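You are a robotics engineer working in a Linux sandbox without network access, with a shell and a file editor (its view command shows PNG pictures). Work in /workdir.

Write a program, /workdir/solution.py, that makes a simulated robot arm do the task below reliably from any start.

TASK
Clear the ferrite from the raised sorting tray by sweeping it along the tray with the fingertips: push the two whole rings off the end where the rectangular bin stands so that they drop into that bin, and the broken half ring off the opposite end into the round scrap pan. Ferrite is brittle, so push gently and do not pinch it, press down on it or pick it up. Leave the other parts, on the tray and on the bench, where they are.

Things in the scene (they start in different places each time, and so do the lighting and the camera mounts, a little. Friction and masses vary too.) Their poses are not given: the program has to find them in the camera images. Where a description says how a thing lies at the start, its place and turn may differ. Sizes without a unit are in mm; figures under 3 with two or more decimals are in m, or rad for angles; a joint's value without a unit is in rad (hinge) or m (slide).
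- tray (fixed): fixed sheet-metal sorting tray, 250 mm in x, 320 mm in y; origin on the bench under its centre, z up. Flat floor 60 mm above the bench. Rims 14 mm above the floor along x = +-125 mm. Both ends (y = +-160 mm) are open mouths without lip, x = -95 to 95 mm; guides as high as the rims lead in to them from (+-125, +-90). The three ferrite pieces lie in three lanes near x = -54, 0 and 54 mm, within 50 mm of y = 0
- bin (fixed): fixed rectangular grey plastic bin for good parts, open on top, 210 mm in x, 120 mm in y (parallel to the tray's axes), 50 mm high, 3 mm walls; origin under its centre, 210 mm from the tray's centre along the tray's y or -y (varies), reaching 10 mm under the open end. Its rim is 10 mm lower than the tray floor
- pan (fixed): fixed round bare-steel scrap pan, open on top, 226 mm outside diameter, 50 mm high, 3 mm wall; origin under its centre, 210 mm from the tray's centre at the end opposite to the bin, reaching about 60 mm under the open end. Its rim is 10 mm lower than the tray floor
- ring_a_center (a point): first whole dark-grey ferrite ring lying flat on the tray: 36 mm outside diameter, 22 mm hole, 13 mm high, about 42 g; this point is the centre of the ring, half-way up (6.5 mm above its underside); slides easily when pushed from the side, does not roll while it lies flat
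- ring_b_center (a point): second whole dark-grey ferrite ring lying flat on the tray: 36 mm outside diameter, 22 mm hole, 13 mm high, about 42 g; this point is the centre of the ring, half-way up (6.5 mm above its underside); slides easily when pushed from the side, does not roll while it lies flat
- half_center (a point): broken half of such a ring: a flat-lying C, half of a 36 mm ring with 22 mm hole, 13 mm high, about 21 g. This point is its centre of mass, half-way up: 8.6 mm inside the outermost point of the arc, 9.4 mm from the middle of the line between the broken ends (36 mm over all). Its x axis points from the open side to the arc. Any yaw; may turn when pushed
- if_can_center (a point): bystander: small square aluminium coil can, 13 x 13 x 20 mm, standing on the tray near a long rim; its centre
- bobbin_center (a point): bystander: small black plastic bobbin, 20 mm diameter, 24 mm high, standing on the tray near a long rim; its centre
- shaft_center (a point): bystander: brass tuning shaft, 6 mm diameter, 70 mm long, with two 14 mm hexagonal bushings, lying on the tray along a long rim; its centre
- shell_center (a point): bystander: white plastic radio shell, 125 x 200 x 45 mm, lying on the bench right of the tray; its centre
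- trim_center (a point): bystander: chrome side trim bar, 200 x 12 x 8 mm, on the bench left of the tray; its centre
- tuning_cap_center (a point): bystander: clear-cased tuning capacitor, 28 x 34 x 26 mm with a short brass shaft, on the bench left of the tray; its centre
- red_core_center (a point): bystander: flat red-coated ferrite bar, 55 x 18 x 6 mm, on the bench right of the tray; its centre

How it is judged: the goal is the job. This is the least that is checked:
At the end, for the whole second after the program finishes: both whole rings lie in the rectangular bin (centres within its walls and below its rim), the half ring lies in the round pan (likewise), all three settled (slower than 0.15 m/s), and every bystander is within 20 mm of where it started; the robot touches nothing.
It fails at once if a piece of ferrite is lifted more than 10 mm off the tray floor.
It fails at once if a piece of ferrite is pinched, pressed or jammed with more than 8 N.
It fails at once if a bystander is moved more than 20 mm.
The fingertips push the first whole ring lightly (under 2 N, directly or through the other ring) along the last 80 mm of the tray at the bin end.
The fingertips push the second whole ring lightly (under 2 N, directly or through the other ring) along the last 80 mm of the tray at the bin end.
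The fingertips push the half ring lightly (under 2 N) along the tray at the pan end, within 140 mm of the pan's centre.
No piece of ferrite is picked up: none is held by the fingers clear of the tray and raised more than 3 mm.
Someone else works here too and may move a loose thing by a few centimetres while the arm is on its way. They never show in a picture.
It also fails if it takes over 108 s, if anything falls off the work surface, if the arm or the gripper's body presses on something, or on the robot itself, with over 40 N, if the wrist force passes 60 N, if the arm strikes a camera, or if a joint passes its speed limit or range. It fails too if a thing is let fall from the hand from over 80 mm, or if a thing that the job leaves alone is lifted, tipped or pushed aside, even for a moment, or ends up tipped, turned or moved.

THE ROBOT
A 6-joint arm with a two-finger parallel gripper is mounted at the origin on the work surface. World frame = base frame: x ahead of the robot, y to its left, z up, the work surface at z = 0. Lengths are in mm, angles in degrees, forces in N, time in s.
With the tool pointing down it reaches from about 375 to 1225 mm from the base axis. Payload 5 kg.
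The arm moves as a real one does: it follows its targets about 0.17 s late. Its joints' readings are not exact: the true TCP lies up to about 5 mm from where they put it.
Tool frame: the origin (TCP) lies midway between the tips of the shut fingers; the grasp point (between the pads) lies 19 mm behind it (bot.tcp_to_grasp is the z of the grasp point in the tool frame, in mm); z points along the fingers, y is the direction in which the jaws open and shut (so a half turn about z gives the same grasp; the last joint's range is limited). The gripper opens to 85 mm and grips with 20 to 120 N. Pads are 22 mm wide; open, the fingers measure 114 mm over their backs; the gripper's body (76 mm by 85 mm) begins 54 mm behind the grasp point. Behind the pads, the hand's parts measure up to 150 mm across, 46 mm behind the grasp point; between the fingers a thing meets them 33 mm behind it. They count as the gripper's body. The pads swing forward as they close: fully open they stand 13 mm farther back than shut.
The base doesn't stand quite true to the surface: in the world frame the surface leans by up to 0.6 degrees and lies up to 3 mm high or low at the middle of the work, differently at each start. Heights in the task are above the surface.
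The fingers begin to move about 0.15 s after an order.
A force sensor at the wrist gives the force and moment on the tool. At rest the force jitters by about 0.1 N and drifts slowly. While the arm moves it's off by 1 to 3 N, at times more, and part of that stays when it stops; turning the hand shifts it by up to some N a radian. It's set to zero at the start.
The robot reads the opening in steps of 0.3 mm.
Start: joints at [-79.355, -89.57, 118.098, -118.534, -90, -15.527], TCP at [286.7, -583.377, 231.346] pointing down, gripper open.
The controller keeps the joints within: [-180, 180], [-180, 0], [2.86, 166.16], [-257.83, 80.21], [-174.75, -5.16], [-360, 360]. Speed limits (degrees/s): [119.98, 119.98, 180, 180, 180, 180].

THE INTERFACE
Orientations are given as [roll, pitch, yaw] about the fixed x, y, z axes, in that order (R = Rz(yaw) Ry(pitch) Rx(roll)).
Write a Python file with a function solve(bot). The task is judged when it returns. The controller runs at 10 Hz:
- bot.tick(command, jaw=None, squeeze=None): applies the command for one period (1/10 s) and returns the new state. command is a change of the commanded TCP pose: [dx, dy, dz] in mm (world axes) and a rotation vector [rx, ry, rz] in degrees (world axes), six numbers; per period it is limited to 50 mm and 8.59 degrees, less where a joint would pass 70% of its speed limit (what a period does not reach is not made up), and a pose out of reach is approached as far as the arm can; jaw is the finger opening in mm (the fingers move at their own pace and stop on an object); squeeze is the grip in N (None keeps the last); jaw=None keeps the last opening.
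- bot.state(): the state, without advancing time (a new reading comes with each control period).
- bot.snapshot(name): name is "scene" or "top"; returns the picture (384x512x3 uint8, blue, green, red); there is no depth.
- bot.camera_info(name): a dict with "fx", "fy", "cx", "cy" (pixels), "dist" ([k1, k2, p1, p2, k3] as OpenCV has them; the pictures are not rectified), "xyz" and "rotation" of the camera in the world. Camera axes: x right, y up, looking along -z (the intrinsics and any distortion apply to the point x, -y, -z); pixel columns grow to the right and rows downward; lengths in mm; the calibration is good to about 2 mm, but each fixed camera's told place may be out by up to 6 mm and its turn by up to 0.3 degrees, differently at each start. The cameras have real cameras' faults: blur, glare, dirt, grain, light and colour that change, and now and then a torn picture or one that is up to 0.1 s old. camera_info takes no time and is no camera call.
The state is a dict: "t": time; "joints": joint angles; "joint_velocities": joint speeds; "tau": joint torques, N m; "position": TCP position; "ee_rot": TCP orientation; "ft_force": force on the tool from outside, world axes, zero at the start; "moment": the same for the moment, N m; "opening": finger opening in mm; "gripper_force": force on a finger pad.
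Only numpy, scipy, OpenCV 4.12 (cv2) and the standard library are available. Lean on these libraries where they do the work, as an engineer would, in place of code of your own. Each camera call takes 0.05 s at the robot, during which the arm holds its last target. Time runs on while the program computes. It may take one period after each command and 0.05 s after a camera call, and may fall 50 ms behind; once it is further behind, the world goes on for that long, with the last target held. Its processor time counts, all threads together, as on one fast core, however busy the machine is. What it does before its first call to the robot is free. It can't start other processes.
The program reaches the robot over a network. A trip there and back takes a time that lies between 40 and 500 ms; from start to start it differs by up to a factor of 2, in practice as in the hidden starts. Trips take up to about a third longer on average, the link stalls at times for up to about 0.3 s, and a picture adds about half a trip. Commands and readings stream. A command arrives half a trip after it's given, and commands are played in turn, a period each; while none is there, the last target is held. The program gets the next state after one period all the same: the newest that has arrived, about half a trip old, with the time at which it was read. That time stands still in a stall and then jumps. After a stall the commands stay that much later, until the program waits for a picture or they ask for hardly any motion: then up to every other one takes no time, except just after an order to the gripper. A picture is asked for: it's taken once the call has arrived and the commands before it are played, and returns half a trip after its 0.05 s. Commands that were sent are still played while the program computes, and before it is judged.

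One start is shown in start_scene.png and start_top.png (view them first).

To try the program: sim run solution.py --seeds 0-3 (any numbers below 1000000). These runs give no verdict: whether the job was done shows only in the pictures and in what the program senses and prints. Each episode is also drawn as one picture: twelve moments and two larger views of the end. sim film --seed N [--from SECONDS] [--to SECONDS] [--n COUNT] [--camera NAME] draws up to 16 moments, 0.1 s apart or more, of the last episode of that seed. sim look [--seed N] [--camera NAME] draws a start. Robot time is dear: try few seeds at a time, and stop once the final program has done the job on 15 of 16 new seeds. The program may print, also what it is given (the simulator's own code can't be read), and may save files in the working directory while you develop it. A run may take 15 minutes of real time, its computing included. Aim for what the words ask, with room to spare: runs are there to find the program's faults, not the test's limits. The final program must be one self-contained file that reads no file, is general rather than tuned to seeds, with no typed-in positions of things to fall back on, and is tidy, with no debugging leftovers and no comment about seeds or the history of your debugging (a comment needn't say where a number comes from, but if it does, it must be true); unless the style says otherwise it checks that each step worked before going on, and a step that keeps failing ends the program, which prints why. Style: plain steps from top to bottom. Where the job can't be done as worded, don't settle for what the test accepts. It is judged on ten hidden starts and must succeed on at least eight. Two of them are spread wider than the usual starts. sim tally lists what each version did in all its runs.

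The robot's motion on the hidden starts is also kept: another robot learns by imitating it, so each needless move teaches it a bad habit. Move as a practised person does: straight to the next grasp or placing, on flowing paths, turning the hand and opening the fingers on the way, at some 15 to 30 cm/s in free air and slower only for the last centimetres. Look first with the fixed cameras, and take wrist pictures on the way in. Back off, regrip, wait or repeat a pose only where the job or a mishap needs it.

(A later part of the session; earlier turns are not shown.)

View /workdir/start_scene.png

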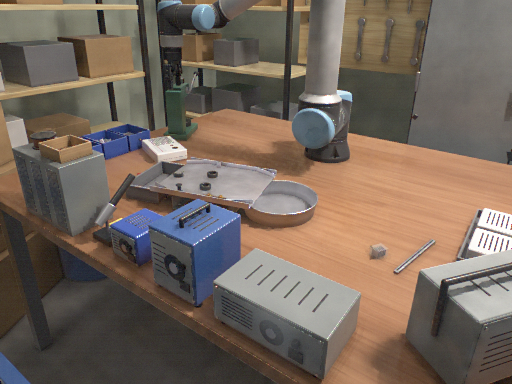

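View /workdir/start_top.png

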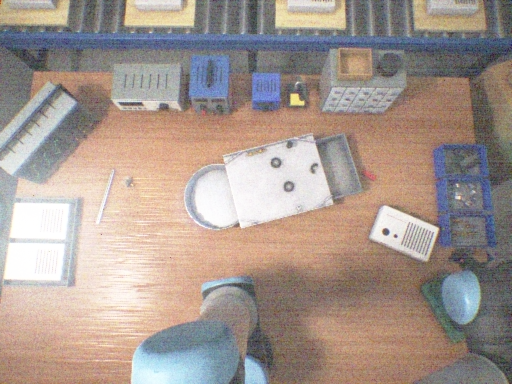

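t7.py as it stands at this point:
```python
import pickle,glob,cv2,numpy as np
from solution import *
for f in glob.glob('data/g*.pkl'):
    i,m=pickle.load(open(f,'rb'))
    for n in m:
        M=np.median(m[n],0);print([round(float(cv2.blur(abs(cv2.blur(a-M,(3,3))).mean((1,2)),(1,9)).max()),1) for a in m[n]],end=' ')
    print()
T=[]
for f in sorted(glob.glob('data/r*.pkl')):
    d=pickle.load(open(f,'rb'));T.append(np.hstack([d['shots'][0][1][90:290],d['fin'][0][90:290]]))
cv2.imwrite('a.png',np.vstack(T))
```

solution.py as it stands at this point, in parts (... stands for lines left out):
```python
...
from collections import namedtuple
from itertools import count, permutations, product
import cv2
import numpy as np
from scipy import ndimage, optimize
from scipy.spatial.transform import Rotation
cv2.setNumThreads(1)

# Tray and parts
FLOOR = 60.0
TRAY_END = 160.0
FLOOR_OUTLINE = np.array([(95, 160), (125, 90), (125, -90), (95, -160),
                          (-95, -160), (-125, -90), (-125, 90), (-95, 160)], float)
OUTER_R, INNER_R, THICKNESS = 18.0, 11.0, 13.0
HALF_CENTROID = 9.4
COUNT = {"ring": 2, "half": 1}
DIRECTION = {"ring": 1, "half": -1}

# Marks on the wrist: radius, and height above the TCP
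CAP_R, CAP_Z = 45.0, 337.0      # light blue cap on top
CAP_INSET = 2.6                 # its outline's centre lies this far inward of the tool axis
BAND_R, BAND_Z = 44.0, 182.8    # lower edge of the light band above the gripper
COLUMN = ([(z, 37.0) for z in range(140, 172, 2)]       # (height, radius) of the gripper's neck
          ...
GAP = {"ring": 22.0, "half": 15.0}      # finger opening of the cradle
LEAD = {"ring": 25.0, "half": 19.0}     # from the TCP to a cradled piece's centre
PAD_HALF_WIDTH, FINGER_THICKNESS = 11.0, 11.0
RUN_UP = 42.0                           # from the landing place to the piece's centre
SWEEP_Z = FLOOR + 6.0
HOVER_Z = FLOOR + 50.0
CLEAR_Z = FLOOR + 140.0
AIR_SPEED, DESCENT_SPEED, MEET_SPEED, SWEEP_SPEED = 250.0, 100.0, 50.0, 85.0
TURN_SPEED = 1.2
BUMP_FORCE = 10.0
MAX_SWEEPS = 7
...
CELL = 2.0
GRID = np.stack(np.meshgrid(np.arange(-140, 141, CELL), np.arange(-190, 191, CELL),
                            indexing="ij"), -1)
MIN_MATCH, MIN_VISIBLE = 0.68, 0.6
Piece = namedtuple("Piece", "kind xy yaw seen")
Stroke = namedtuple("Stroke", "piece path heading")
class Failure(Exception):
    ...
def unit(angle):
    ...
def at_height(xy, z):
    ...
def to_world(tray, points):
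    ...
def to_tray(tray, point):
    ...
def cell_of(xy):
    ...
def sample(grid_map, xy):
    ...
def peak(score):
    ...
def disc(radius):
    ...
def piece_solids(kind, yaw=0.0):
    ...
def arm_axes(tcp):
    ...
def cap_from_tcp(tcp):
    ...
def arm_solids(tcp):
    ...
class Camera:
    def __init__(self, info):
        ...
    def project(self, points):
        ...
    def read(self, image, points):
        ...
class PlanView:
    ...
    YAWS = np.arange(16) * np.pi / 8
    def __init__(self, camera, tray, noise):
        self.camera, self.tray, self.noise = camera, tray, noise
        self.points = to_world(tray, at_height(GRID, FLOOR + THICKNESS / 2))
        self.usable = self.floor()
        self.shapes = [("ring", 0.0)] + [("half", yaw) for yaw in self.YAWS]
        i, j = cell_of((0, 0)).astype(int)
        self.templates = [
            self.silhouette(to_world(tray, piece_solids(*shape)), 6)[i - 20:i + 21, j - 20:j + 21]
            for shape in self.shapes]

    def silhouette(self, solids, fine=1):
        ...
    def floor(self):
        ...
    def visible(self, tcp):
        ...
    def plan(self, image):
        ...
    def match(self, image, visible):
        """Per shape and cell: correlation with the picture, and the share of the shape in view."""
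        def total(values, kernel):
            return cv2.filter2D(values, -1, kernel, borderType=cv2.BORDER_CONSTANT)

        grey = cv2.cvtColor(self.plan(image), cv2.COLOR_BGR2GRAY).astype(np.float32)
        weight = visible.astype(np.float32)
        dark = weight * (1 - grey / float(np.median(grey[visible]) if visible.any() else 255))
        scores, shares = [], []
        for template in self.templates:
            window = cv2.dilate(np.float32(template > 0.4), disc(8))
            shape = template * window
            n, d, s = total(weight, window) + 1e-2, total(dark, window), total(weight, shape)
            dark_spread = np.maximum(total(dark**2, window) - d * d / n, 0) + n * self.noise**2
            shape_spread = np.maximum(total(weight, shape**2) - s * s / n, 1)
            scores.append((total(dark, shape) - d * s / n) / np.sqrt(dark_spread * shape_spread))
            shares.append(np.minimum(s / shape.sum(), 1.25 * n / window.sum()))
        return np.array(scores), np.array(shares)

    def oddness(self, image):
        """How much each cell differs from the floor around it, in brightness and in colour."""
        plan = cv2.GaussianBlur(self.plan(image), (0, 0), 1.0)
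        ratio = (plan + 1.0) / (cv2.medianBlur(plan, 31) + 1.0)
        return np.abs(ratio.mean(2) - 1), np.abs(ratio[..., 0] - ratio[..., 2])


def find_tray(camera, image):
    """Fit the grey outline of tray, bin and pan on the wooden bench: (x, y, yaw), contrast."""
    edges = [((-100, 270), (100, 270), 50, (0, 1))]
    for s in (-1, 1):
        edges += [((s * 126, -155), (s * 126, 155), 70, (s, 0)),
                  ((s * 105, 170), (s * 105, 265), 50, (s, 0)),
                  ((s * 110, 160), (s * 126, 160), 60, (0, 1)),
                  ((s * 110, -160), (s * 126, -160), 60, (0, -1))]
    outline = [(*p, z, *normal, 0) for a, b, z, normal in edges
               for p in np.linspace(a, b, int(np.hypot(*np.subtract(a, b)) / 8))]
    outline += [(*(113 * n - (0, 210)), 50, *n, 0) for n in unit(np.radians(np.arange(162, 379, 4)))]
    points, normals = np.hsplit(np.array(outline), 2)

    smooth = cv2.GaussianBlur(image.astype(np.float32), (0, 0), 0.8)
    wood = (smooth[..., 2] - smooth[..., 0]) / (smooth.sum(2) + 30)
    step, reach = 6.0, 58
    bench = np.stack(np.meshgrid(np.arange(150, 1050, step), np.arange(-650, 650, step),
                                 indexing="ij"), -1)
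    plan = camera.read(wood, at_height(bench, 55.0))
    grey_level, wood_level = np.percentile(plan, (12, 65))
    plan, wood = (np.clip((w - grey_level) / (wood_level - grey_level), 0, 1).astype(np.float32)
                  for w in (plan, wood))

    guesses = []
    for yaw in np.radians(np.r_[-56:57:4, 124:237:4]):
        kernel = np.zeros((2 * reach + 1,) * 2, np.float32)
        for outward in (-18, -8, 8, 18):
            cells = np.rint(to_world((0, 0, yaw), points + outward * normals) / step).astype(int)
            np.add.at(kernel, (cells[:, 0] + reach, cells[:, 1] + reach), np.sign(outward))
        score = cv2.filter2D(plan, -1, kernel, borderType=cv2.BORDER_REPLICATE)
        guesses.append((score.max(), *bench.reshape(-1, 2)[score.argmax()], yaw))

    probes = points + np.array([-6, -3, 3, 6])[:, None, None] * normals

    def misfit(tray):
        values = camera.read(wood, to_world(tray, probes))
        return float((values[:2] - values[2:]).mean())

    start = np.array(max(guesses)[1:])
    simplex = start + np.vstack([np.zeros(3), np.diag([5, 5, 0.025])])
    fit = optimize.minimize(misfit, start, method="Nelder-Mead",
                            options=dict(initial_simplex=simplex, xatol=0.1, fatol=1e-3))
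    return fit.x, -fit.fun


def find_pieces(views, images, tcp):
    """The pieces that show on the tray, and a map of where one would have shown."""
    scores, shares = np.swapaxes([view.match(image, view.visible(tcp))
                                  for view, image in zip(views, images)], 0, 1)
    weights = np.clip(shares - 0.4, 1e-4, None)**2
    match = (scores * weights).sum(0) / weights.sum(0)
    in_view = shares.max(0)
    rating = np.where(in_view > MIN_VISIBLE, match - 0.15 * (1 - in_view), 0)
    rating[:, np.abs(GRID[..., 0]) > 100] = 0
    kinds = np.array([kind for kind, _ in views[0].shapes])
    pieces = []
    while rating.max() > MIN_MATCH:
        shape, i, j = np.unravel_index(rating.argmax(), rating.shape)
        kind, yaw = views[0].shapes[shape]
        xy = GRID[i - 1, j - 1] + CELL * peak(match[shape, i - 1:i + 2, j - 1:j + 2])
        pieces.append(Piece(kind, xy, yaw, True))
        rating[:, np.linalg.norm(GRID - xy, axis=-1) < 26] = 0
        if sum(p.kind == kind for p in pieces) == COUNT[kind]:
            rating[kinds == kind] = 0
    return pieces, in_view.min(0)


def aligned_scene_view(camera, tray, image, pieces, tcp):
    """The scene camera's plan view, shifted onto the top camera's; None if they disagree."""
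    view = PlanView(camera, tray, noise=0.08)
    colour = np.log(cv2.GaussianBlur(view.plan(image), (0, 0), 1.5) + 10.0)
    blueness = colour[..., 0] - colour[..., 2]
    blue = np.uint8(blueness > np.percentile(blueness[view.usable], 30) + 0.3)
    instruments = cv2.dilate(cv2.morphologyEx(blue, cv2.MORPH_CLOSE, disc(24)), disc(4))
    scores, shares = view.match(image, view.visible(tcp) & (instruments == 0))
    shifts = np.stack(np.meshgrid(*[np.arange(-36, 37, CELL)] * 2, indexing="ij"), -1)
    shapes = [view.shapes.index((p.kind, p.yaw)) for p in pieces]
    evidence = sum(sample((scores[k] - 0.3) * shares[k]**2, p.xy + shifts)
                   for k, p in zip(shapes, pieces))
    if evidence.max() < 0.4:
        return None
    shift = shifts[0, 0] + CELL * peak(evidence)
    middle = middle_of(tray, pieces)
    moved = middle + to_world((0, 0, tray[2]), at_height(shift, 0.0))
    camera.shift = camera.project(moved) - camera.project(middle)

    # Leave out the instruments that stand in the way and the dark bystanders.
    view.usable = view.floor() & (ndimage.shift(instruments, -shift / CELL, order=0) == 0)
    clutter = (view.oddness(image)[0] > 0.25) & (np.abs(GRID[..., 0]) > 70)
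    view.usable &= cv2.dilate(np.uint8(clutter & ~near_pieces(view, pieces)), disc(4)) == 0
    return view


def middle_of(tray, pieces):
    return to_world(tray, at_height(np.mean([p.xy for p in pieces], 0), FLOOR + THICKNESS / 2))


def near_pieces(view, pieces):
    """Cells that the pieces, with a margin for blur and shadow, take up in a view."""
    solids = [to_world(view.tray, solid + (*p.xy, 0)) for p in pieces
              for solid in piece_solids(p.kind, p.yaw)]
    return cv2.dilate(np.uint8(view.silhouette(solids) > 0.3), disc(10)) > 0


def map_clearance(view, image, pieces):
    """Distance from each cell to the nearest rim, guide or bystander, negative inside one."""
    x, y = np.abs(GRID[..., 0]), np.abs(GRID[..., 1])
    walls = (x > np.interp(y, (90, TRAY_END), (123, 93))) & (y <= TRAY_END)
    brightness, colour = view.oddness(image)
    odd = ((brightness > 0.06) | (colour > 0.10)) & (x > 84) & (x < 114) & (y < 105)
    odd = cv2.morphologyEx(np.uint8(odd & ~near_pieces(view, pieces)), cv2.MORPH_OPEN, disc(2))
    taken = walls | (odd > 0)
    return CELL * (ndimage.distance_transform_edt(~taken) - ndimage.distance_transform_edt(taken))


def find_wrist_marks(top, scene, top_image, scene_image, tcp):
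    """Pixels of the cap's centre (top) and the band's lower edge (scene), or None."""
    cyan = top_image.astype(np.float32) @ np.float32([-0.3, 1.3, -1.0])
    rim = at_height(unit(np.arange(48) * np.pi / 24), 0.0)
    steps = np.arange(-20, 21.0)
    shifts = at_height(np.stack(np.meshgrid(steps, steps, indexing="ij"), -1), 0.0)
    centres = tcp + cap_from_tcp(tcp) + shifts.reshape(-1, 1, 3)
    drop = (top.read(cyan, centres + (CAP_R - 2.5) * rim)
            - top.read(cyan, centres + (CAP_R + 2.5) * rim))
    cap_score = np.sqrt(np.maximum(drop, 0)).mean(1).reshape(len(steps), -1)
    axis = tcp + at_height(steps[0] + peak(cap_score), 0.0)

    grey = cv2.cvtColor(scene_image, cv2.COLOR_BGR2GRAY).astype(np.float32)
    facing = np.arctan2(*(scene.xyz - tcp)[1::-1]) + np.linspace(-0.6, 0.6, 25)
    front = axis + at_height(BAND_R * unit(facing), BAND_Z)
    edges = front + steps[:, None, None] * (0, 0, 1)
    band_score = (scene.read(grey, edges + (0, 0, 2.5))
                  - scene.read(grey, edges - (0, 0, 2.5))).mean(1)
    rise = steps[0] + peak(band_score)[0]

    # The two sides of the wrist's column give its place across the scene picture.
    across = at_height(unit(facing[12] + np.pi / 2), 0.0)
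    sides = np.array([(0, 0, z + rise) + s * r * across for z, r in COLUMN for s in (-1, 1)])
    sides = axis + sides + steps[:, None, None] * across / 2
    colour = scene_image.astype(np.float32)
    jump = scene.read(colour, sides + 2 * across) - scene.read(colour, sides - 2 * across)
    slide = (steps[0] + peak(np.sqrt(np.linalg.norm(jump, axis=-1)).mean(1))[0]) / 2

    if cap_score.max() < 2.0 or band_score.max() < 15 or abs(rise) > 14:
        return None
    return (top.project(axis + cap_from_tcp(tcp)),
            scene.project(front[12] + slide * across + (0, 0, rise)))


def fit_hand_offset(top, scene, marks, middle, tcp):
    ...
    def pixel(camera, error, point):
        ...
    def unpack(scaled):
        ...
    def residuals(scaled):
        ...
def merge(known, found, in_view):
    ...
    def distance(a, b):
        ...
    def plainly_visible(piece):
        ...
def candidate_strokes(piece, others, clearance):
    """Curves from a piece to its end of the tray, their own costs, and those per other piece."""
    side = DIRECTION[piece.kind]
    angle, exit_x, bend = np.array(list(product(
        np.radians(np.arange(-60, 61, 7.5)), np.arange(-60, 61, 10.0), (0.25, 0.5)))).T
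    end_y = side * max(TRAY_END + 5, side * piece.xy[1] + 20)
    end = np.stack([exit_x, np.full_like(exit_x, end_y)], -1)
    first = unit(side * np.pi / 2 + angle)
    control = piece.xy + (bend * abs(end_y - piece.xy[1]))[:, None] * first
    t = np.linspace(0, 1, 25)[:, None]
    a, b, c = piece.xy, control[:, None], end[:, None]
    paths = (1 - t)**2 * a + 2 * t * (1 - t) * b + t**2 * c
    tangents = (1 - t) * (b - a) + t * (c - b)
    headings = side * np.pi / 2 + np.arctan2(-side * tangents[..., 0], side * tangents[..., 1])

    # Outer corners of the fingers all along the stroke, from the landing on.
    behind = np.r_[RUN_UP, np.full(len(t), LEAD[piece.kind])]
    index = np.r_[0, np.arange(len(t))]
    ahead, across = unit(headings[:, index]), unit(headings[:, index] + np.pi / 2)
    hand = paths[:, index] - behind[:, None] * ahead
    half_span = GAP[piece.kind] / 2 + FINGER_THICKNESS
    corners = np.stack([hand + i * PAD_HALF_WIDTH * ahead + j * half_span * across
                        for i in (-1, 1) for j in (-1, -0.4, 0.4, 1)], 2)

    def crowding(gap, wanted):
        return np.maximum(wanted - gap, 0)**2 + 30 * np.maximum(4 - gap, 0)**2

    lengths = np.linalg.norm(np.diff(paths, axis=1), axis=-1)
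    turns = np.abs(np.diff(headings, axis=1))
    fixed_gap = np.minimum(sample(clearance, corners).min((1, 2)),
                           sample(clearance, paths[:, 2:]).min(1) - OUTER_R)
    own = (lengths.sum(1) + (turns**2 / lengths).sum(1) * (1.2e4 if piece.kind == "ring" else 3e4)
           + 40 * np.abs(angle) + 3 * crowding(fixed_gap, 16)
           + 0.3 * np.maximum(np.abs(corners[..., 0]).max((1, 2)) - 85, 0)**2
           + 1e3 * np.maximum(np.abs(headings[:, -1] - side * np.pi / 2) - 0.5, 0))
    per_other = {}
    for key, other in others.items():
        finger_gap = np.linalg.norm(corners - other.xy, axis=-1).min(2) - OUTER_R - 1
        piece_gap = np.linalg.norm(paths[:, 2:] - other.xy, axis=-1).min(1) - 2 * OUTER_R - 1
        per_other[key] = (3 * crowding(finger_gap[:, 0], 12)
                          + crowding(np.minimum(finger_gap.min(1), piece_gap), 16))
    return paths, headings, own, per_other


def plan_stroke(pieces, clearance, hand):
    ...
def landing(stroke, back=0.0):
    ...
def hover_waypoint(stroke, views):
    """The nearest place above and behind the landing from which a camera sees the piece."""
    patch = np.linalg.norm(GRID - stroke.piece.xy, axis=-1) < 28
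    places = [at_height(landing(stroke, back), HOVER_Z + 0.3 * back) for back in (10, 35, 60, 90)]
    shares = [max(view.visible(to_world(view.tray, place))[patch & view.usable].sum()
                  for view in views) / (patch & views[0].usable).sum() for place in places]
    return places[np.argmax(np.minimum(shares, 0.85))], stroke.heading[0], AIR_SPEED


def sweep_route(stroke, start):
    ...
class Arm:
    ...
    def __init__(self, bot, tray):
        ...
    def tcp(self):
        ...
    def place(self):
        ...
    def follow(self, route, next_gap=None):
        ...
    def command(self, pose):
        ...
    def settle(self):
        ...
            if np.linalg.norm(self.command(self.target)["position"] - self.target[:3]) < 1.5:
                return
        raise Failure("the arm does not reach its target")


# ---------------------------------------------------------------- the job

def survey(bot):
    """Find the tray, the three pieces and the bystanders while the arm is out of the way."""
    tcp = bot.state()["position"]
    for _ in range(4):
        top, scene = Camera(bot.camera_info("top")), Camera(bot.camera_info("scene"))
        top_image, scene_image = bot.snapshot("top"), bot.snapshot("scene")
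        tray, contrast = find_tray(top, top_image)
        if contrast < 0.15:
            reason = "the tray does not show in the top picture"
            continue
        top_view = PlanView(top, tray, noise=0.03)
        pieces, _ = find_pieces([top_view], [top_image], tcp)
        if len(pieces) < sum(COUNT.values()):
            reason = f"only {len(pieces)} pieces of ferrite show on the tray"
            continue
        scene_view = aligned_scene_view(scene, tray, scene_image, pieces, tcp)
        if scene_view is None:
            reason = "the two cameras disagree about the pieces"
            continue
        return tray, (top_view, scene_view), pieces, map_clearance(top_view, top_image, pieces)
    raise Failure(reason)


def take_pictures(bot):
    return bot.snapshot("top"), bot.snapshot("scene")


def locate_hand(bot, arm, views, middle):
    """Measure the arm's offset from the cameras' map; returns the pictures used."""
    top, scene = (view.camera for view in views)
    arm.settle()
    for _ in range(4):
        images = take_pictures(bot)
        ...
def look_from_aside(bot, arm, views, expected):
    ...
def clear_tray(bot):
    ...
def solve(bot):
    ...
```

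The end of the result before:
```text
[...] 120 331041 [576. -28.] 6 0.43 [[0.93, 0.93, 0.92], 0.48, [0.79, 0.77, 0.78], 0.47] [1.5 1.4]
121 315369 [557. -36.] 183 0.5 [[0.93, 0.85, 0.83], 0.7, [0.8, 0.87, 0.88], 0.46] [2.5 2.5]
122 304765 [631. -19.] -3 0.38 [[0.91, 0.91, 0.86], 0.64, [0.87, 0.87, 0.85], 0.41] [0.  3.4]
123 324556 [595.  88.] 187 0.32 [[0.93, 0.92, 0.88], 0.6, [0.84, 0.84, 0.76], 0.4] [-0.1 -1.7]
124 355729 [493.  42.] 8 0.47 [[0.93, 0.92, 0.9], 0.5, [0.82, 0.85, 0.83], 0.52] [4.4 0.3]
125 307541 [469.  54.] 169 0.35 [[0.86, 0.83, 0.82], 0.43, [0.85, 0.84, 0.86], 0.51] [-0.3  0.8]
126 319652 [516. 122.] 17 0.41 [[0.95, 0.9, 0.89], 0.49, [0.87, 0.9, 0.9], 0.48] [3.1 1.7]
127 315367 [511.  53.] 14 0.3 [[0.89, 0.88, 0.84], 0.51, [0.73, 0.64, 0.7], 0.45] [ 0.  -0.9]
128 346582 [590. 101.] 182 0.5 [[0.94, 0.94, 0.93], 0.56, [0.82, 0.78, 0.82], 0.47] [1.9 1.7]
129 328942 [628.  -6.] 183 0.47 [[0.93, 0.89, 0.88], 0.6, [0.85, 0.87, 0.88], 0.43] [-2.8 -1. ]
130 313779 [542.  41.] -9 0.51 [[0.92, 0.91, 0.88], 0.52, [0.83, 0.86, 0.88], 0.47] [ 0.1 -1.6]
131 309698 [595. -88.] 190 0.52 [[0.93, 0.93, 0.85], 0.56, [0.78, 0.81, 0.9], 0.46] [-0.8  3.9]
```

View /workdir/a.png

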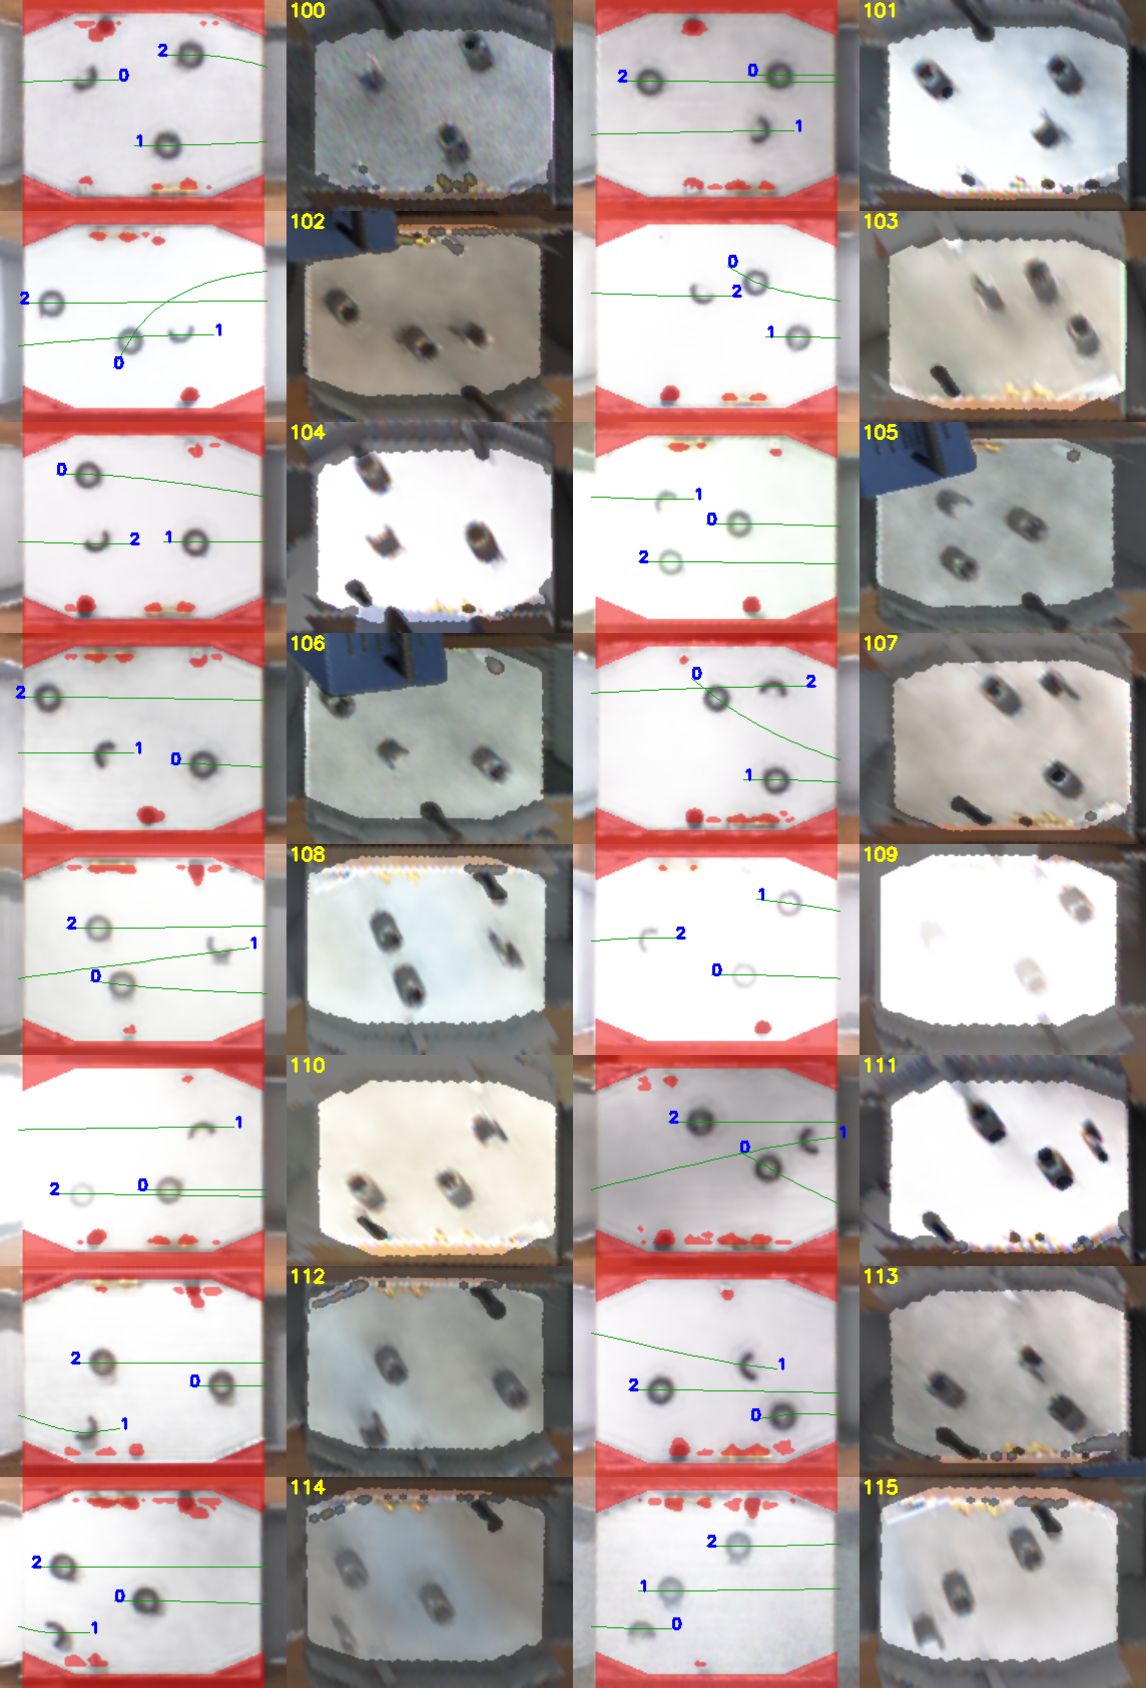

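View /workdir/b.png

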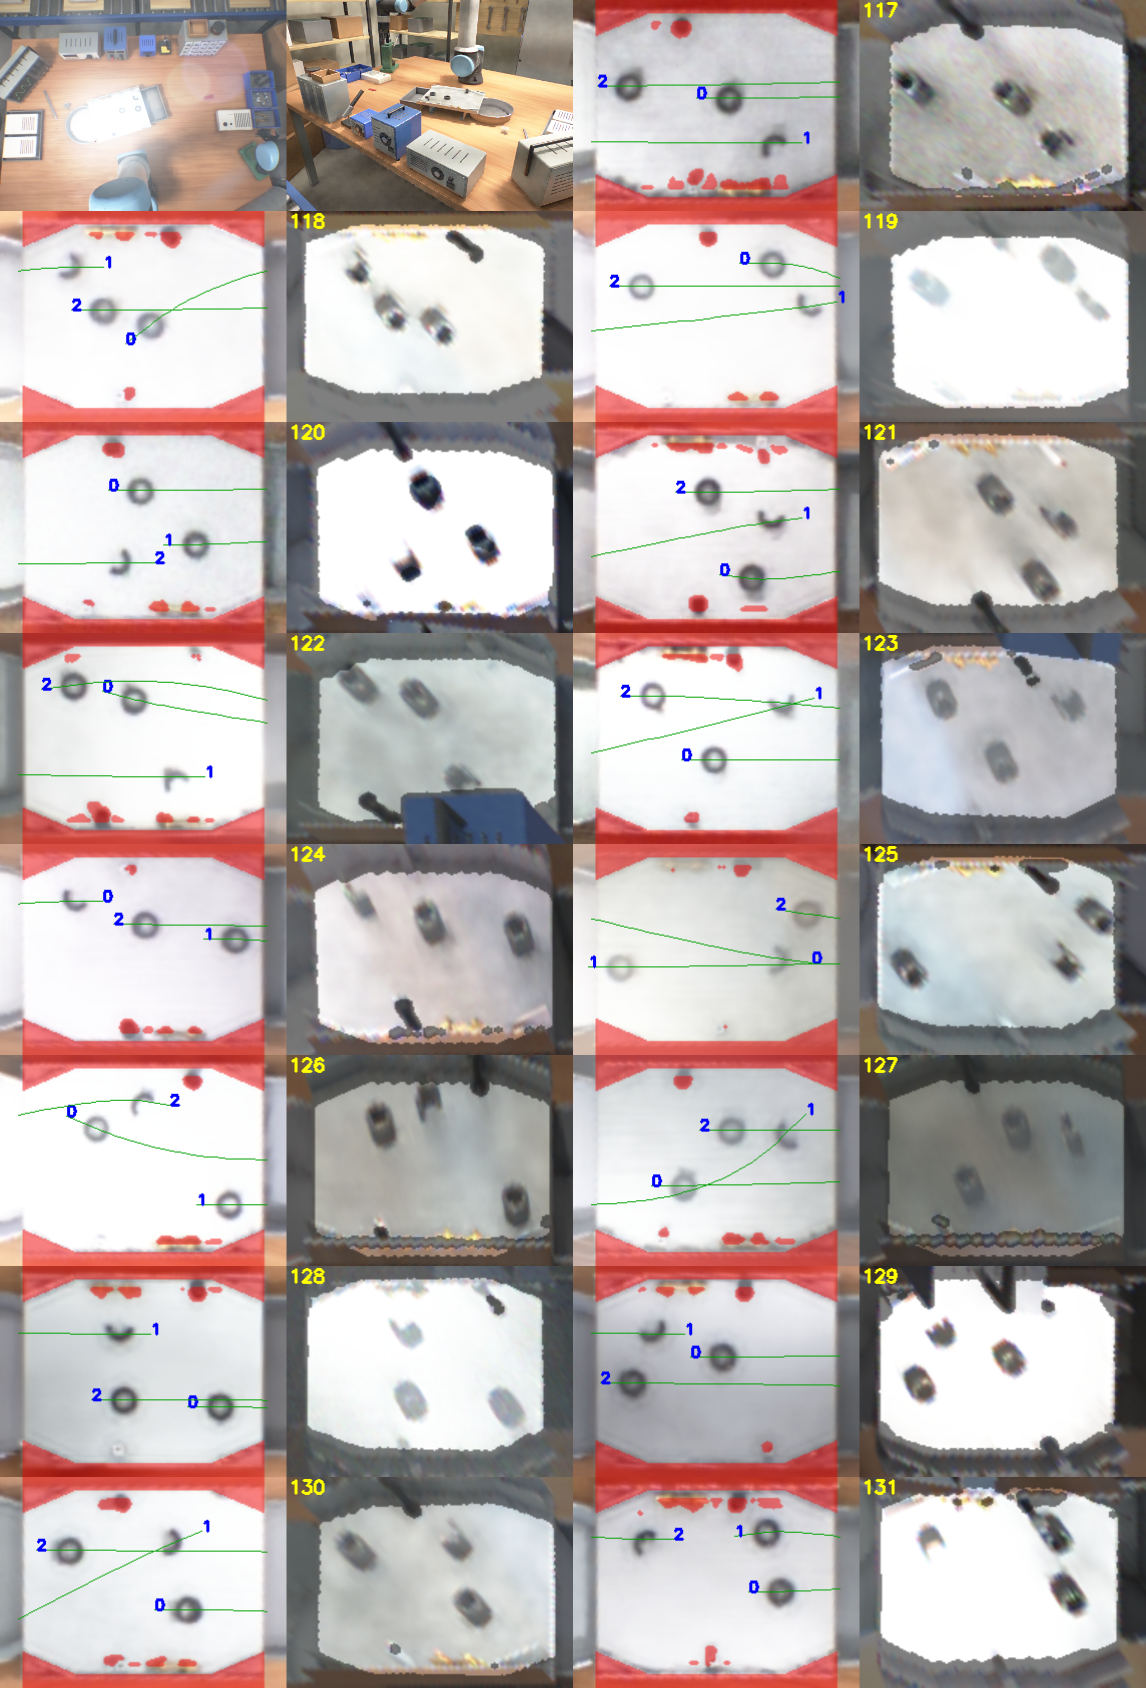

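```bash
cd /workdir; cat > edit5.py <<'E'
s=open('solution.py').read()
def rep(a,b):
    global s
    assert a in s,a
    s=s.replace(a,b)
def sub(a,b,new):
    global s
    i=s.index(a);j=s.index(b,i) if b else len(s);s=s[:i]+new+s[j:]
sub("def find_pieces","    kinds = np.array",'''def find_pieces(views, images, tcp, max_x=100):
    """The pieces that show on the tray, and a map of how well one would have shown."""
    scores, shares = np.swapaxes([view.match(image, view.visible(tcp))
                                  for view, image in zip(views, images)], 0, 1)
    weights = np.clip(shares - 0.4, 1e-4, None)**2
    match = (scores * weights).sum(0) / weights.sum(0)
    # Glare may blind one camera, so the better view counts for most.
    best = np.where(shares > MIN_VISIBLE, scores - 0.15 * (1 - shares), 0).max(0)
    rating = (0.65 * best + 0.35 * match) * (np.abs(GRID[..., 0]) <= max_x)
''')
rep("return pieces, in_view.min(0)","return pieces, shares.max(0).min(0)")
rep("noise=0.08","noise=0.03");rep("noise=0.03)\n        pieces","noise=0.012)\n        pieces")
sub("    # Leave out the instruments","def middle_of",'''    view.usable = view.floor() & (ndimage.shift(instruments, -shift / CELL, order=0) == 0)
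    return view


''')
sub("def near_pieces","def find_wrist_marks",'''def map_clearance(bystanders):
    """Distance from each cell to the nearest rim, guide or bystander, negative inside one.

    The bright can often does not show, so the strips along the rims count as taken.
    """
    x, y = np.abs(GRID[..., 0]), np.abs(GRID[..., 1])
    taken = (x > np.interp(y, (100, 115, TRAY_END), (97, 112, 93))) & (y <= TRAY_END)
    taken |= bystanders & (x > 90) & (y < 100)
    return CELL * (ndimage.distance_transform_edt(~taken) - ndimage.distance_transform_edt(taken))


''')
sub("    def oddness","def find_tray",'''    def mask_bystanders(self, image, pieces):
        """Stop looking where something other than ferrite shows near the rims; returns the cells."""
        grey = cv2.GaussianBlur(cv2.cvtColor(self.plan(image), cv2.COLOR_BGR2GRAY), (0, 0), 1.0)
        marked = np.abs((grey + 1.0) / (cv2.medianBlur(grey, 31) + 1.0) - 1) > 0.15
        solids = [to_world(self.tray, solid + (*p.xy, 0)) for p in pieces
                  for solid in piece_solids(p.kind, p.yaw)]
        ferrite = cv2.dilate(np.uint8(self.silhouette(solids) > 0.3), disc(10)) > 0
        marked &= ~ferrite & (np.abs(GRID[..., 0]) > 70) & self.usable
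        self.usable &= cv2.dilate(np.uint8(marked), disc(4)) == 0
        return marked


''')
sub("        pieces, _ = find_pieces([top_view]","    raise Failure(reason)",'''        landmarks, _ = find_pieces([top_view], [top_image], tcp, LANES_X)
        scene_view = landmarks and aligned_scene_view(scene, tray, scene_image, landmarks, tcp)
        if not scene_view:
            reason = "no piece of ferrite shows in both cameras"
            continue
        views, pieces = (top_view, scene_view), landmarks
        if len(pieces) < sum(COUNT.values()):
            pieces, _ = find_pieces(views, (top_image, scene_image), tcp, LANES_X)
        if len(pieces) < sum(COUNT.values()):
            reason = f"only {len(pieces)} pieces of ferrite show on the tray"
            continue
        scene_view.mask_bystanders(scene_image, pieces)
        return tray, views, pieces, map_clearance(top_view.mask_bystanders(top_image, pieces))
''')
rep("OUTER_R, INNER_R","LANES_X = 84.0      # the pieces start nearer the middle than this, the bystanders farther out\nOUTER_R, INNER_R")
sub("    fixed_gap = ","    per_other = {}",'''    fixed_gap = np.minimum(sample(clearance, corners).min(2),
                           sample(clearance, paths[:, index]) - OUTER_R)
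    tightness = crowding(fixed_gap, 14)
    own = (lengths.sum(1) + (turns**2 / lengths).sum(1) * (1.2e4 if piece.kind == "ring" else 3e4)
           + 40 * np.abs(angle) + 3 * (tightness.max(1) + tightness.mean(1))
           + 1e3 * np.maximum(np.abs(headings[:, -1] - side * np.pi / 2) - 0.5, 0))
''')
open('solution.py','w').write(s)
E
python3 edit5.py; python3 t8.py
cat > t9.py <<'E'
from solution import *
import solution as S,pickle,glob
exec(open('cal.py').read().split('D=[]')[0])
def rate(views,ims,tcp,P):
    old=S.MIN_MATCH;out=[]
    for th in(.68,.62,.56):
        S.MIN_MATCH=th;out.append(find_pieces(views,ims,tcp)[0])
    S.MIN_MATCH=old;print([len(o) for o in out],[(p.kind,*p.xy.round()) for p in out[-1]].__repr__().replace('np.float64',''))
for f in sorted(glob.glob('data/r*.pkl')):
    d=pickle.load(open(f,'rb'));print(f)
    tray,views,P,cl=survey(B(d['info'],dict(top=d['shots'][0][1],scene=d['shots'][1][1])))
    for im,tcp,_ in d['ev'][1:]:
        if len(im)==2:rate(views,im,tcp,P)
E
python3 t9.py
```

View /workdir/b.png

```text
100 335836 [560.  45.] 4 0.51 [[0.96, 0.92, 0.9], 0.57, [0.79, 0.88, 0.89], 0.48] [3.  0.6]
101 305745 [467.  92.] -9 0.52 [[0.95, 0.93, 0.9], 0.62, [0.89, 0.93, 0.89], 0.52] [-0.4  1.7]
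102 311544 [615. -84.] 173 0.35 [[0.95, 0.94, 0.93], 0.39, [0.87, 0.83, 0.78], 0.5] [-0.1  0.8]
103 317267 [ 557. -112.] 12 0.45 [[0.95, 0.94, 0.87], 0.38, [0.8, 0.86, 0.88], 0.6] [-3.3  0.5]
104 341289 [591.  23.] 5 0.56 [[0.97, 0.95, 0.92], 0.52, [0.93, 0.94, 0.95], 0.53] [-1.2  1.2]
105 313582 [640. -63.] 166 0.34 [[0.93, 0.92, 0.9], 0.53, [0.93, 0.91, 0.9], 0.52] [-0.8 -4.3]
106 301964 [643. -29.] 173 0.51 [[0.96, 0.94, 0.94], 0.56, [0.9, 0.85, 0.9], 0.51] [ 0.7 -0.1]
107 309424 [524. -65.] -10 0.51 [[0.94, 0.94, 0.9], 0.62, [0.89, 0.88, 0.92], 0.61] [0.2 2.1]
108 319663 [444. 146.] 183 0.39 [[0.95, 0.93, 0.84], 0.53, [0.92, 0.94, 0.86], 0.47] [ 2.3 -1.8]
109 312474 [609. -41.] 190 0.39 [[0.89, 0.87, 0.84], 0.43, [0.85, 0.52, 0.78], 0.41] [3.6 0.9]
110 305185 [ 522. -145.] 3 0.31 [[0.94, 0.93, 0.89], 0.53, [0.88, 0.88, 0.84], 0.51] [-0.7  3.7]
111 342054 [ 506. -172.] 5 0.46 [[0.93, 0.92, 0.86], 0.61, [0.93, 0.86, 0.93], 0.57] [2.6 0.1]
112 298945 [565. 111.] 180 0.41 [[0.86, 0.86, 0.85], 0.65, [0.91, 0.88, 0.92], 0.57] [-3.3  1. ]
113 315996 [580. -90.] -5 0.47 [[0.95, 0.94, 0.89], 0.67, [0.92, 0.86, 0.94], 0.68] [ 1.5 -1. ]
114 332880 [479. 152.] 177 0.47 [[0.87, 0.86, 0.85], 0.59, [0.9, 0.88, 0.85], 0.55] [3.7 2.4]
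115 307939 [511.  -7.] 191 0.29 [[0.89, 0.89, 0.85], 0.6, [0.91, 0.94, 0.94], 0.55] [-3.   0.8]
116 337362 [468. 125.] 195 0.24 [[0.96, 0.91, 0.86], 0.46, [0.85, 0.93, 0.94], 0.51] [-0.6 -0.2]
117 328542 [547.  -7.] -12 0.5 [[0.95, 0.88, 0.88], 0.66, [0.86, 0.77, 0.83], 0.57] [-1.  -0.1]
118 314718 [562. 149.] 170 0.45 [[0.95, 0.93, 0.89], 0.59, [0.8, 0.79, 0.8], 0.46] [-0.7  0.5]
119 336753 [543.  33.] -13 0.39 [[0.97, 0.94, 0.93], 0.46, [0.88, 0.9, 0.86], 0.43] [-2.3 -2.2]
120 331041 [576. -28.] 6 0.43 [[0.95, 0.94, 0.93], 0.54, [0.84, 0.81, 0.82], 0.49] [1.5 1.4]
121 315369 [557. -36.] 183 0.5 [[0.94, 0.85, 0.84], 0.55, [0.88, 0.93, 0.93], 0.49] [2.4 2.5]
122 304765 [631. -19.] -3 0.38 [[0.92, 0.92, 0.88], 0.71, [0.93, 0.94, 0.94], 0.51] [0.  3.4]
123 324556 [595.  88.] 187 0.32 [[0.94, 0.93, 0.9], 0.51, [0.94, 0.93, 0.9], 0.58] [ 0.1 -1.6]
124 355729 [493.  42.] 8 0.47 [[0.94, 0.93, 0.92], 0.54, [0.89, 0.9, 0.9], 0.56] [4.4 0.3]
125 307541 [469.  54.] 169 0.35 [[0.9, 0.87, 0.87], 0.46, [0.9, 0.89, 0.91], 0.54] [-0.3  0.8]
126 319652 [516. 122.] 17 0.41 [[0.96, 0.92, 0.91], 0.45, [0.92, 0.95, 0.94], 0.57] [3.1 1.8]
127 315367 [511.  53.] 14 0.3 [[0.92, 0.91, 0.86], 0.53, [0.89, 0.79, 0.87], 0.56] [-0.1 -0.8]
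128 346582 [590. 101.] 182 0.5 [[0.95, 0.95, 0.94], 0.66, [0.93, 0.92, 0.94], 0.35] [1.9 1.7]
129 328942 [628.  -6.] 183 0.47 [[0.94, 0.9, 0.89], 0.64, [0.89, 0.9, 0.91], 0.52] [-2.9 -1. ]
130 313779 [542.  41.] -9 0.51 [[0.93, 0.92, 0.89], 0.52, [0.91, 0.94, 0.93], 0.65] [ 0.3 -1.5]
131 309698 [595. -88.] 190 0.52 [[0.94, 0.94, 0.86], 0.67, [0.84, 0.84, 0.94], 0.49] [-0.8  3.9]
data/r293330.pkl
[3, 3, 3] [('half', (1.0), (-67.0)), ('ring', (34.0), (16.0)), ('ring', (-20.0), (50.0))]
[2, 2, 3] [('half', (1.0), (-67.0)), ('ring', (34.0), (14.0)), ('ring', (80.0), (-84.0))]
[1, 2, 2] [('ring', (33.0), (13.0)), ('half', (79.0), (-81.0))]
[0, 0, 1] [('half', (101.0), (-89.0))]
data/r310368.pkl
[3, 3, 3] [('ring', (-64.0), (-93.0)), ('half', (42.0), (23.0)), ('ring', (37.0), (-94.0))]
[2, 2, 2] [('ring', (-64.0), (-94.0)), ('half', (42.0), (23.0))]
[2, 2, 3] [('ring', (-64.0), (-94.0)), ('half', (90.0), (-64.0)), ('ring', (-86.0), (-102.0))]
[1, 1, 1] [('half', (90.0), (-63.0))]
data/r312321.pkl
[3, 3, 3] [('ring', (-6.0), (27.0)), ('ring', (-38.0), (-97.0)), ('half', (40.0), (-37.0))]
[1, 1, 1] [('half', (41.0), (-37.0))]
[1, 2, 2] [('ring', (-39.0), (-97.0)), ('half', (-100.0), (47.0))]
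[0, 1, 1] [('half', (-98.0), (45.0))]
data/r314520.pkl
[3, 3, 3] [('ring', (-54.0), (-44.0)), ('ring', (57.0), (-59.0)), ('half', (-36.0), (116.0))]
[2, 2, 2] [('ring', (-54.0), (-43.0)), ('half', (-38.0), (116.0))]
[1, 1, 1] [('ring', (-50.0), (-43.0))]
[0, 0, 0] []
data/r338309.pkl
[3, 3, 3] [('ring', (20.0), (32.0)), ('half', (-46.0), (87.0)), ('ring', (21.0), (-84.0))]
[2, 2, 2] [('ring', (22.0), (-84.0)), ('half', (-46.0), (87.0))]
[1, 1, 1] [('ring', (21.0), (-84.0))]
[0, 1, 1] [('half', (-102.0), (-7.0))]
data/r347883.pkl
[3, 3, 3] [('ring', (33.0), (-40.0)), ('half', (-2.0), (-96.0)), ('ring', (11.0), (58.0))]
[2, 2, 2] [('half', (-3.0), (-96.0)), ('ring', (34.0), (-38.0))]
[1, 1, 2] [('ring', (33.0), (-39.0)), ('half', (-96.0), (40.0))]
[1, 1, 1] [('half', (-94.0), (42.0))]
```

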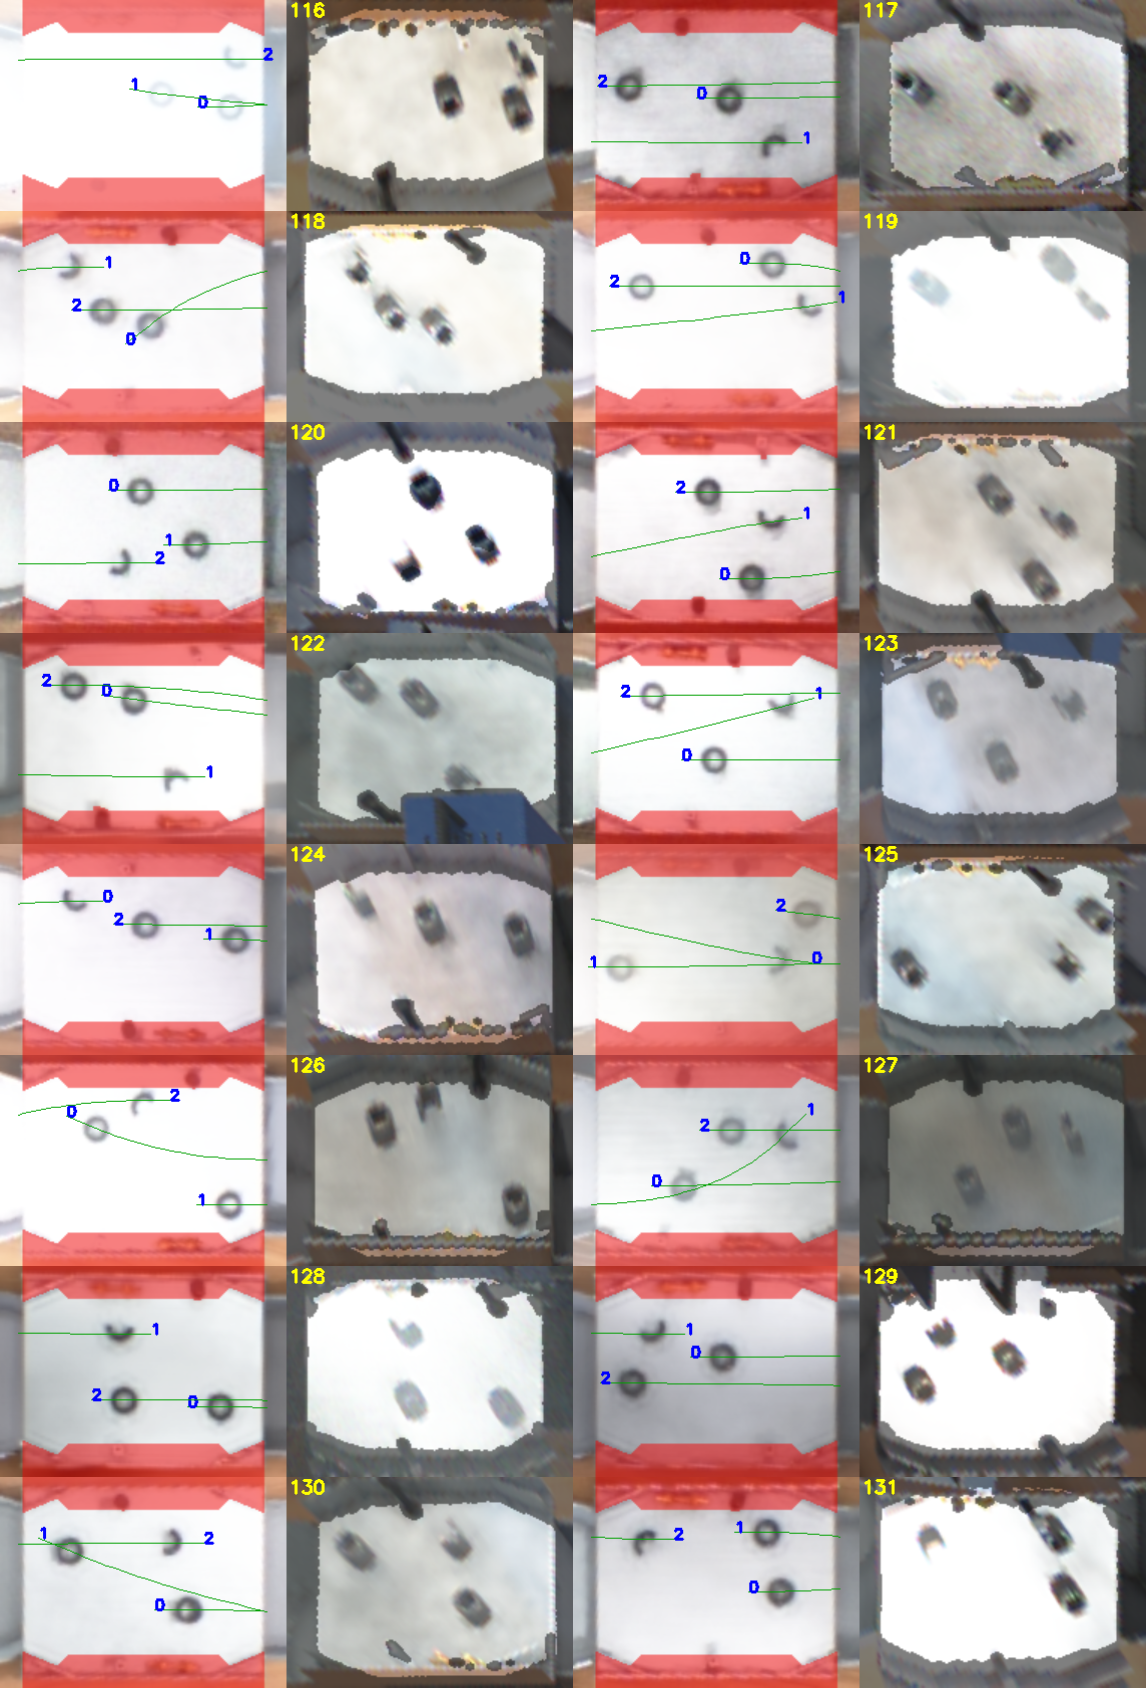

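```bash
cd /workdir; cat > edit6.py <<'E'
s=open('solution.py').read()
def rep(a,b):
    global s
    assert a in s,a
    s=s.replace(a,b)
def sub(a,b,new):
    global s
    i=s.index(a);j=s.index(b,i) if b else len(s);s=s[:i]+new+s[j:]
sub("    def mask_bystanders","def find_tray",'''    def discount_lookalikes(self, image, pieces, tcp):
        """From now on, discount whatever near the rims resembles a piece but is none."""
        scores, _ = self.match(image, self.visible(tcp))
        excess = np.maximum(ndimage.maximum_filter(scores, (1, 3, 3)) - 0.4, 0)
        self.discount = excess * ((np.abs(GRID[..., 0]) > 72) & away_from(pieces, 26))


def away_from(pieces, distance):
    return np.all([np.linalg.norm(GRID - p.xy, axis=-1) > distance for p in pieces], 0)


''')
rep("return np.array(scores), np.array(shares)","return np.array(scores) - self.discount, np.array(shares)")
rep("        self.usable = self.floor()\n","        self.usable = self.floor()\n        self.discount = 0.0\n")
sub("def map_clearance","    return CELL * (nd",'''def map_clearance(view, image, pieces):
    """Distance from each cell to the nearest rim, guide or bystander, negative inside one.

    The bright can often does not show, so the strips along the rims count as taken.
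    """
    x, y = np.abs(GRID[..., 0]), np.abs(GRID[..., 1])
    taken = (x > np.interp(y, (100, 115, TRAY_END), (97, 112, 93))) & (y <= TRAY_END)
    plan = cv2.GaussianBlur(view.plan(image), (0, 0), 1.0)
    marked = np.abs((plan + 1.0) / (cv2.medianBlur(plan, 31) + 1.0) - 1).max(2) > 0.2
    taken |= marked & (x > 75) & (y < 100) & away_from(pieces, 34)
''')
sub("        scene_view.mask_by","    raise Failure(reason)",'''        for view, image in zip(views, images):
            view.discount_lookalikes(image, pieces, tcp)
        return tray, views, pieces, map_clearance(top_view, top_image, pieces)
''')
rep('''top_image, scene_image = bot.snapshot("top"), bot.snapshot("scene")''','''top_image, scene_image = images = take_pictures(bot)''')
rep("find_pieces(views, (top_image, scene_image), tcp, LANES_X)","find_pieces(views, images, tcp)")
rep("rating[:, np.linalg.norm(GRID - xy, axis=-1) < 26] = 0","rating *= away_from(pieces, 26)")
rep("patch = np.linalg.norm(GRID - stroke.piece.xy, axis=-1) < 28","patch = ~away_from([stroke.piece], 28)")
rep('''def take_pictures(bot):
    return bot.snapshot("top"), bot.snapshot("scene")


''','')
rep("def survey(bot)",'''def take_pictures(bot):
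    return bot.snapshot("top"), bot.snapshot("scene")


def survey(bot)''')
open('solution.py','w').write(s)
E
python3 edit6.py; python3 t8.py | cut -c1-130 | awk '{print}' | grep -c FAIL; python3 t9.py
cat > t10.py <<'E'
from solution import *
x,y=abs(GRID[...,0]),abs(GRID[...,1]);tk=(x>np.interp(y,(100,115,160),(97,112,93)))&(y<=160);cl=CELL*(ndimage.distance_transform_edt(~tk)-ndimage.distance_transform_edt(tk))
def one(seed):
    r=np.random.default_rng(seed)
    while 1:
        p=r.uniform([-66,-132],[66,132],(3,2))
        if min(np.linalg.norm(p[i]-p[i-1]) for i in range(3))>52:break
    R=[Piece(k,q,0,True) for k,q in zip(('ring','ring','half'),p)];h=np.array([0,500.]);o=[99,99,99,0]
    while R:
        st=plan_stroke(R,cl,h);R=[q for q in R if q is not st.piece];h=st.path[-1];k=st.piece.kind
        H=np.vstack([landing(st),st.path-LEAD[k]*unit(st.heading)]);a=np.r_[st.heading[0],st.heading]
        C=np.stack([H+i*11*unit(a)+j*(GAP[k]/2+8.5)*unit(a+np.pi/2) for i in(-1,0,1) for j in(-1,-.5,.5,1)],1)
        o[0]=min(o[0],sample(cl,C).min())
        for q in R:
            d=np.linalg.norm(C-q.xy,axis=-1)-18;o[1]=min(o[1],d[0].min());o[2]=min(o[2],d.min(),np.linalg.norm(st.path-q.xy,axis=-1).min()-36)
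        if k=='half':o[3]=np.degrees(np.ptp(st.heading))
    return o
from multiprocessing import Pool
O=np.array(Pool(4).map(one,range(600)));print(np.percentile(O,[0,.5,1,2,5,10,50,90,95,99],axis=0).round(1))
E
python3 t10.py
```

```text
0
data/r293330.pkl
[3, 3, 3] [('half', (1.0), (-67.0)), ('ring', (34.0), (16.0)), ('ring', (-20.0), (50.0))]
[2, 2, 2] [('half', (1.0), (-67.0)), ('ring', (34.0), (14.0))]
[1, 1, 2] [('ring', (33.0), (13.0)), ('half', (66.0), (-23.0))]
[0, 0, 0] []
data/r310368.pkl
[3, 3, 3] [('ring', (-64.0), (-93.0)), ('half', (42.0), (23.0)), ('ring', (35.0), (-95.0))]
[2, 2, 2] [('ring', (-64.0), (-94.0)), ('half', (42.0), (23.0))]
[1, 1, 2] [('ring', (-64.0), (-94.0)), ('half', (32.0), (-148.0))]
[0, 0, 0] []
data/r312321.pkl
[3, 3, 3] [('ring', (-6.0), (27.0)), ('ring', (-38.0), (-97.0)), ('half', (40.0), (-37.0))]
[1, 1, 1] [('half', (41.0), (-37.0))]
[1, 1, 1] [('ring', (-39.0), (-97.0))]
[0, 0, 1] [('half', (73.0), (-156.0))]
data/r314520.pkl
[3, 3, 3] [('ring', (-54.0), (-44.0)), ('ring', (57.0), (-59.0)), ('half', (-36.0), (116.0))]
[2, 2, 2] [('ring', (-54.0), (-43.0)), ('half', (-38.0), (116.0))]
[1, 1, 1] [('ring', (-50.0), (-43.0))]
[0, 0, 0] []
data/r338309.pkl
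[3, 3, 3] [('ring', (20.0), (32.0)), ('half', (-46.0), (87.0)), ('ring', (21.0), (-84.0))]
[2, 2, 2] [('ring', (22.0), (-84.0)), ('half', (-46.0), (87.0))]
[1, 1, 1] [('ring', (21.0), (-84.0))]
[0, 0, 0] []
data/r347883.pkl
[3, 3, 3] [('ring', (33.0), (-40.0)), ('half', (-2.0), (-96.0)), ('ring', (11.0), (58.0))]
[2, 2, 2] [('half', (-3.0), (-96.0)), ('ring', (34.0), (-38.0))]
[1, 1, 1] [('ring', (33.0), (-39.0))]
[0, 0, 0] []
[[-0.4  7.3 -9.9  0. ]
 [ 4.4  9.8  0.3  0. ]
 [ 6.  11.3  2.9  0. ]
 [ 7.7 12.3  6.   0.1]
 [10.7 13.9  8.4  0.2]
 [12.6 15.8 10.8  0.4]
 [17.6 34.7 17.7  2.2]
 [29.9 73.  40.6 16.3]
 [35.5 85.2 54.7 29. ]
 [44.7 99.  68.9 44.6]]
```

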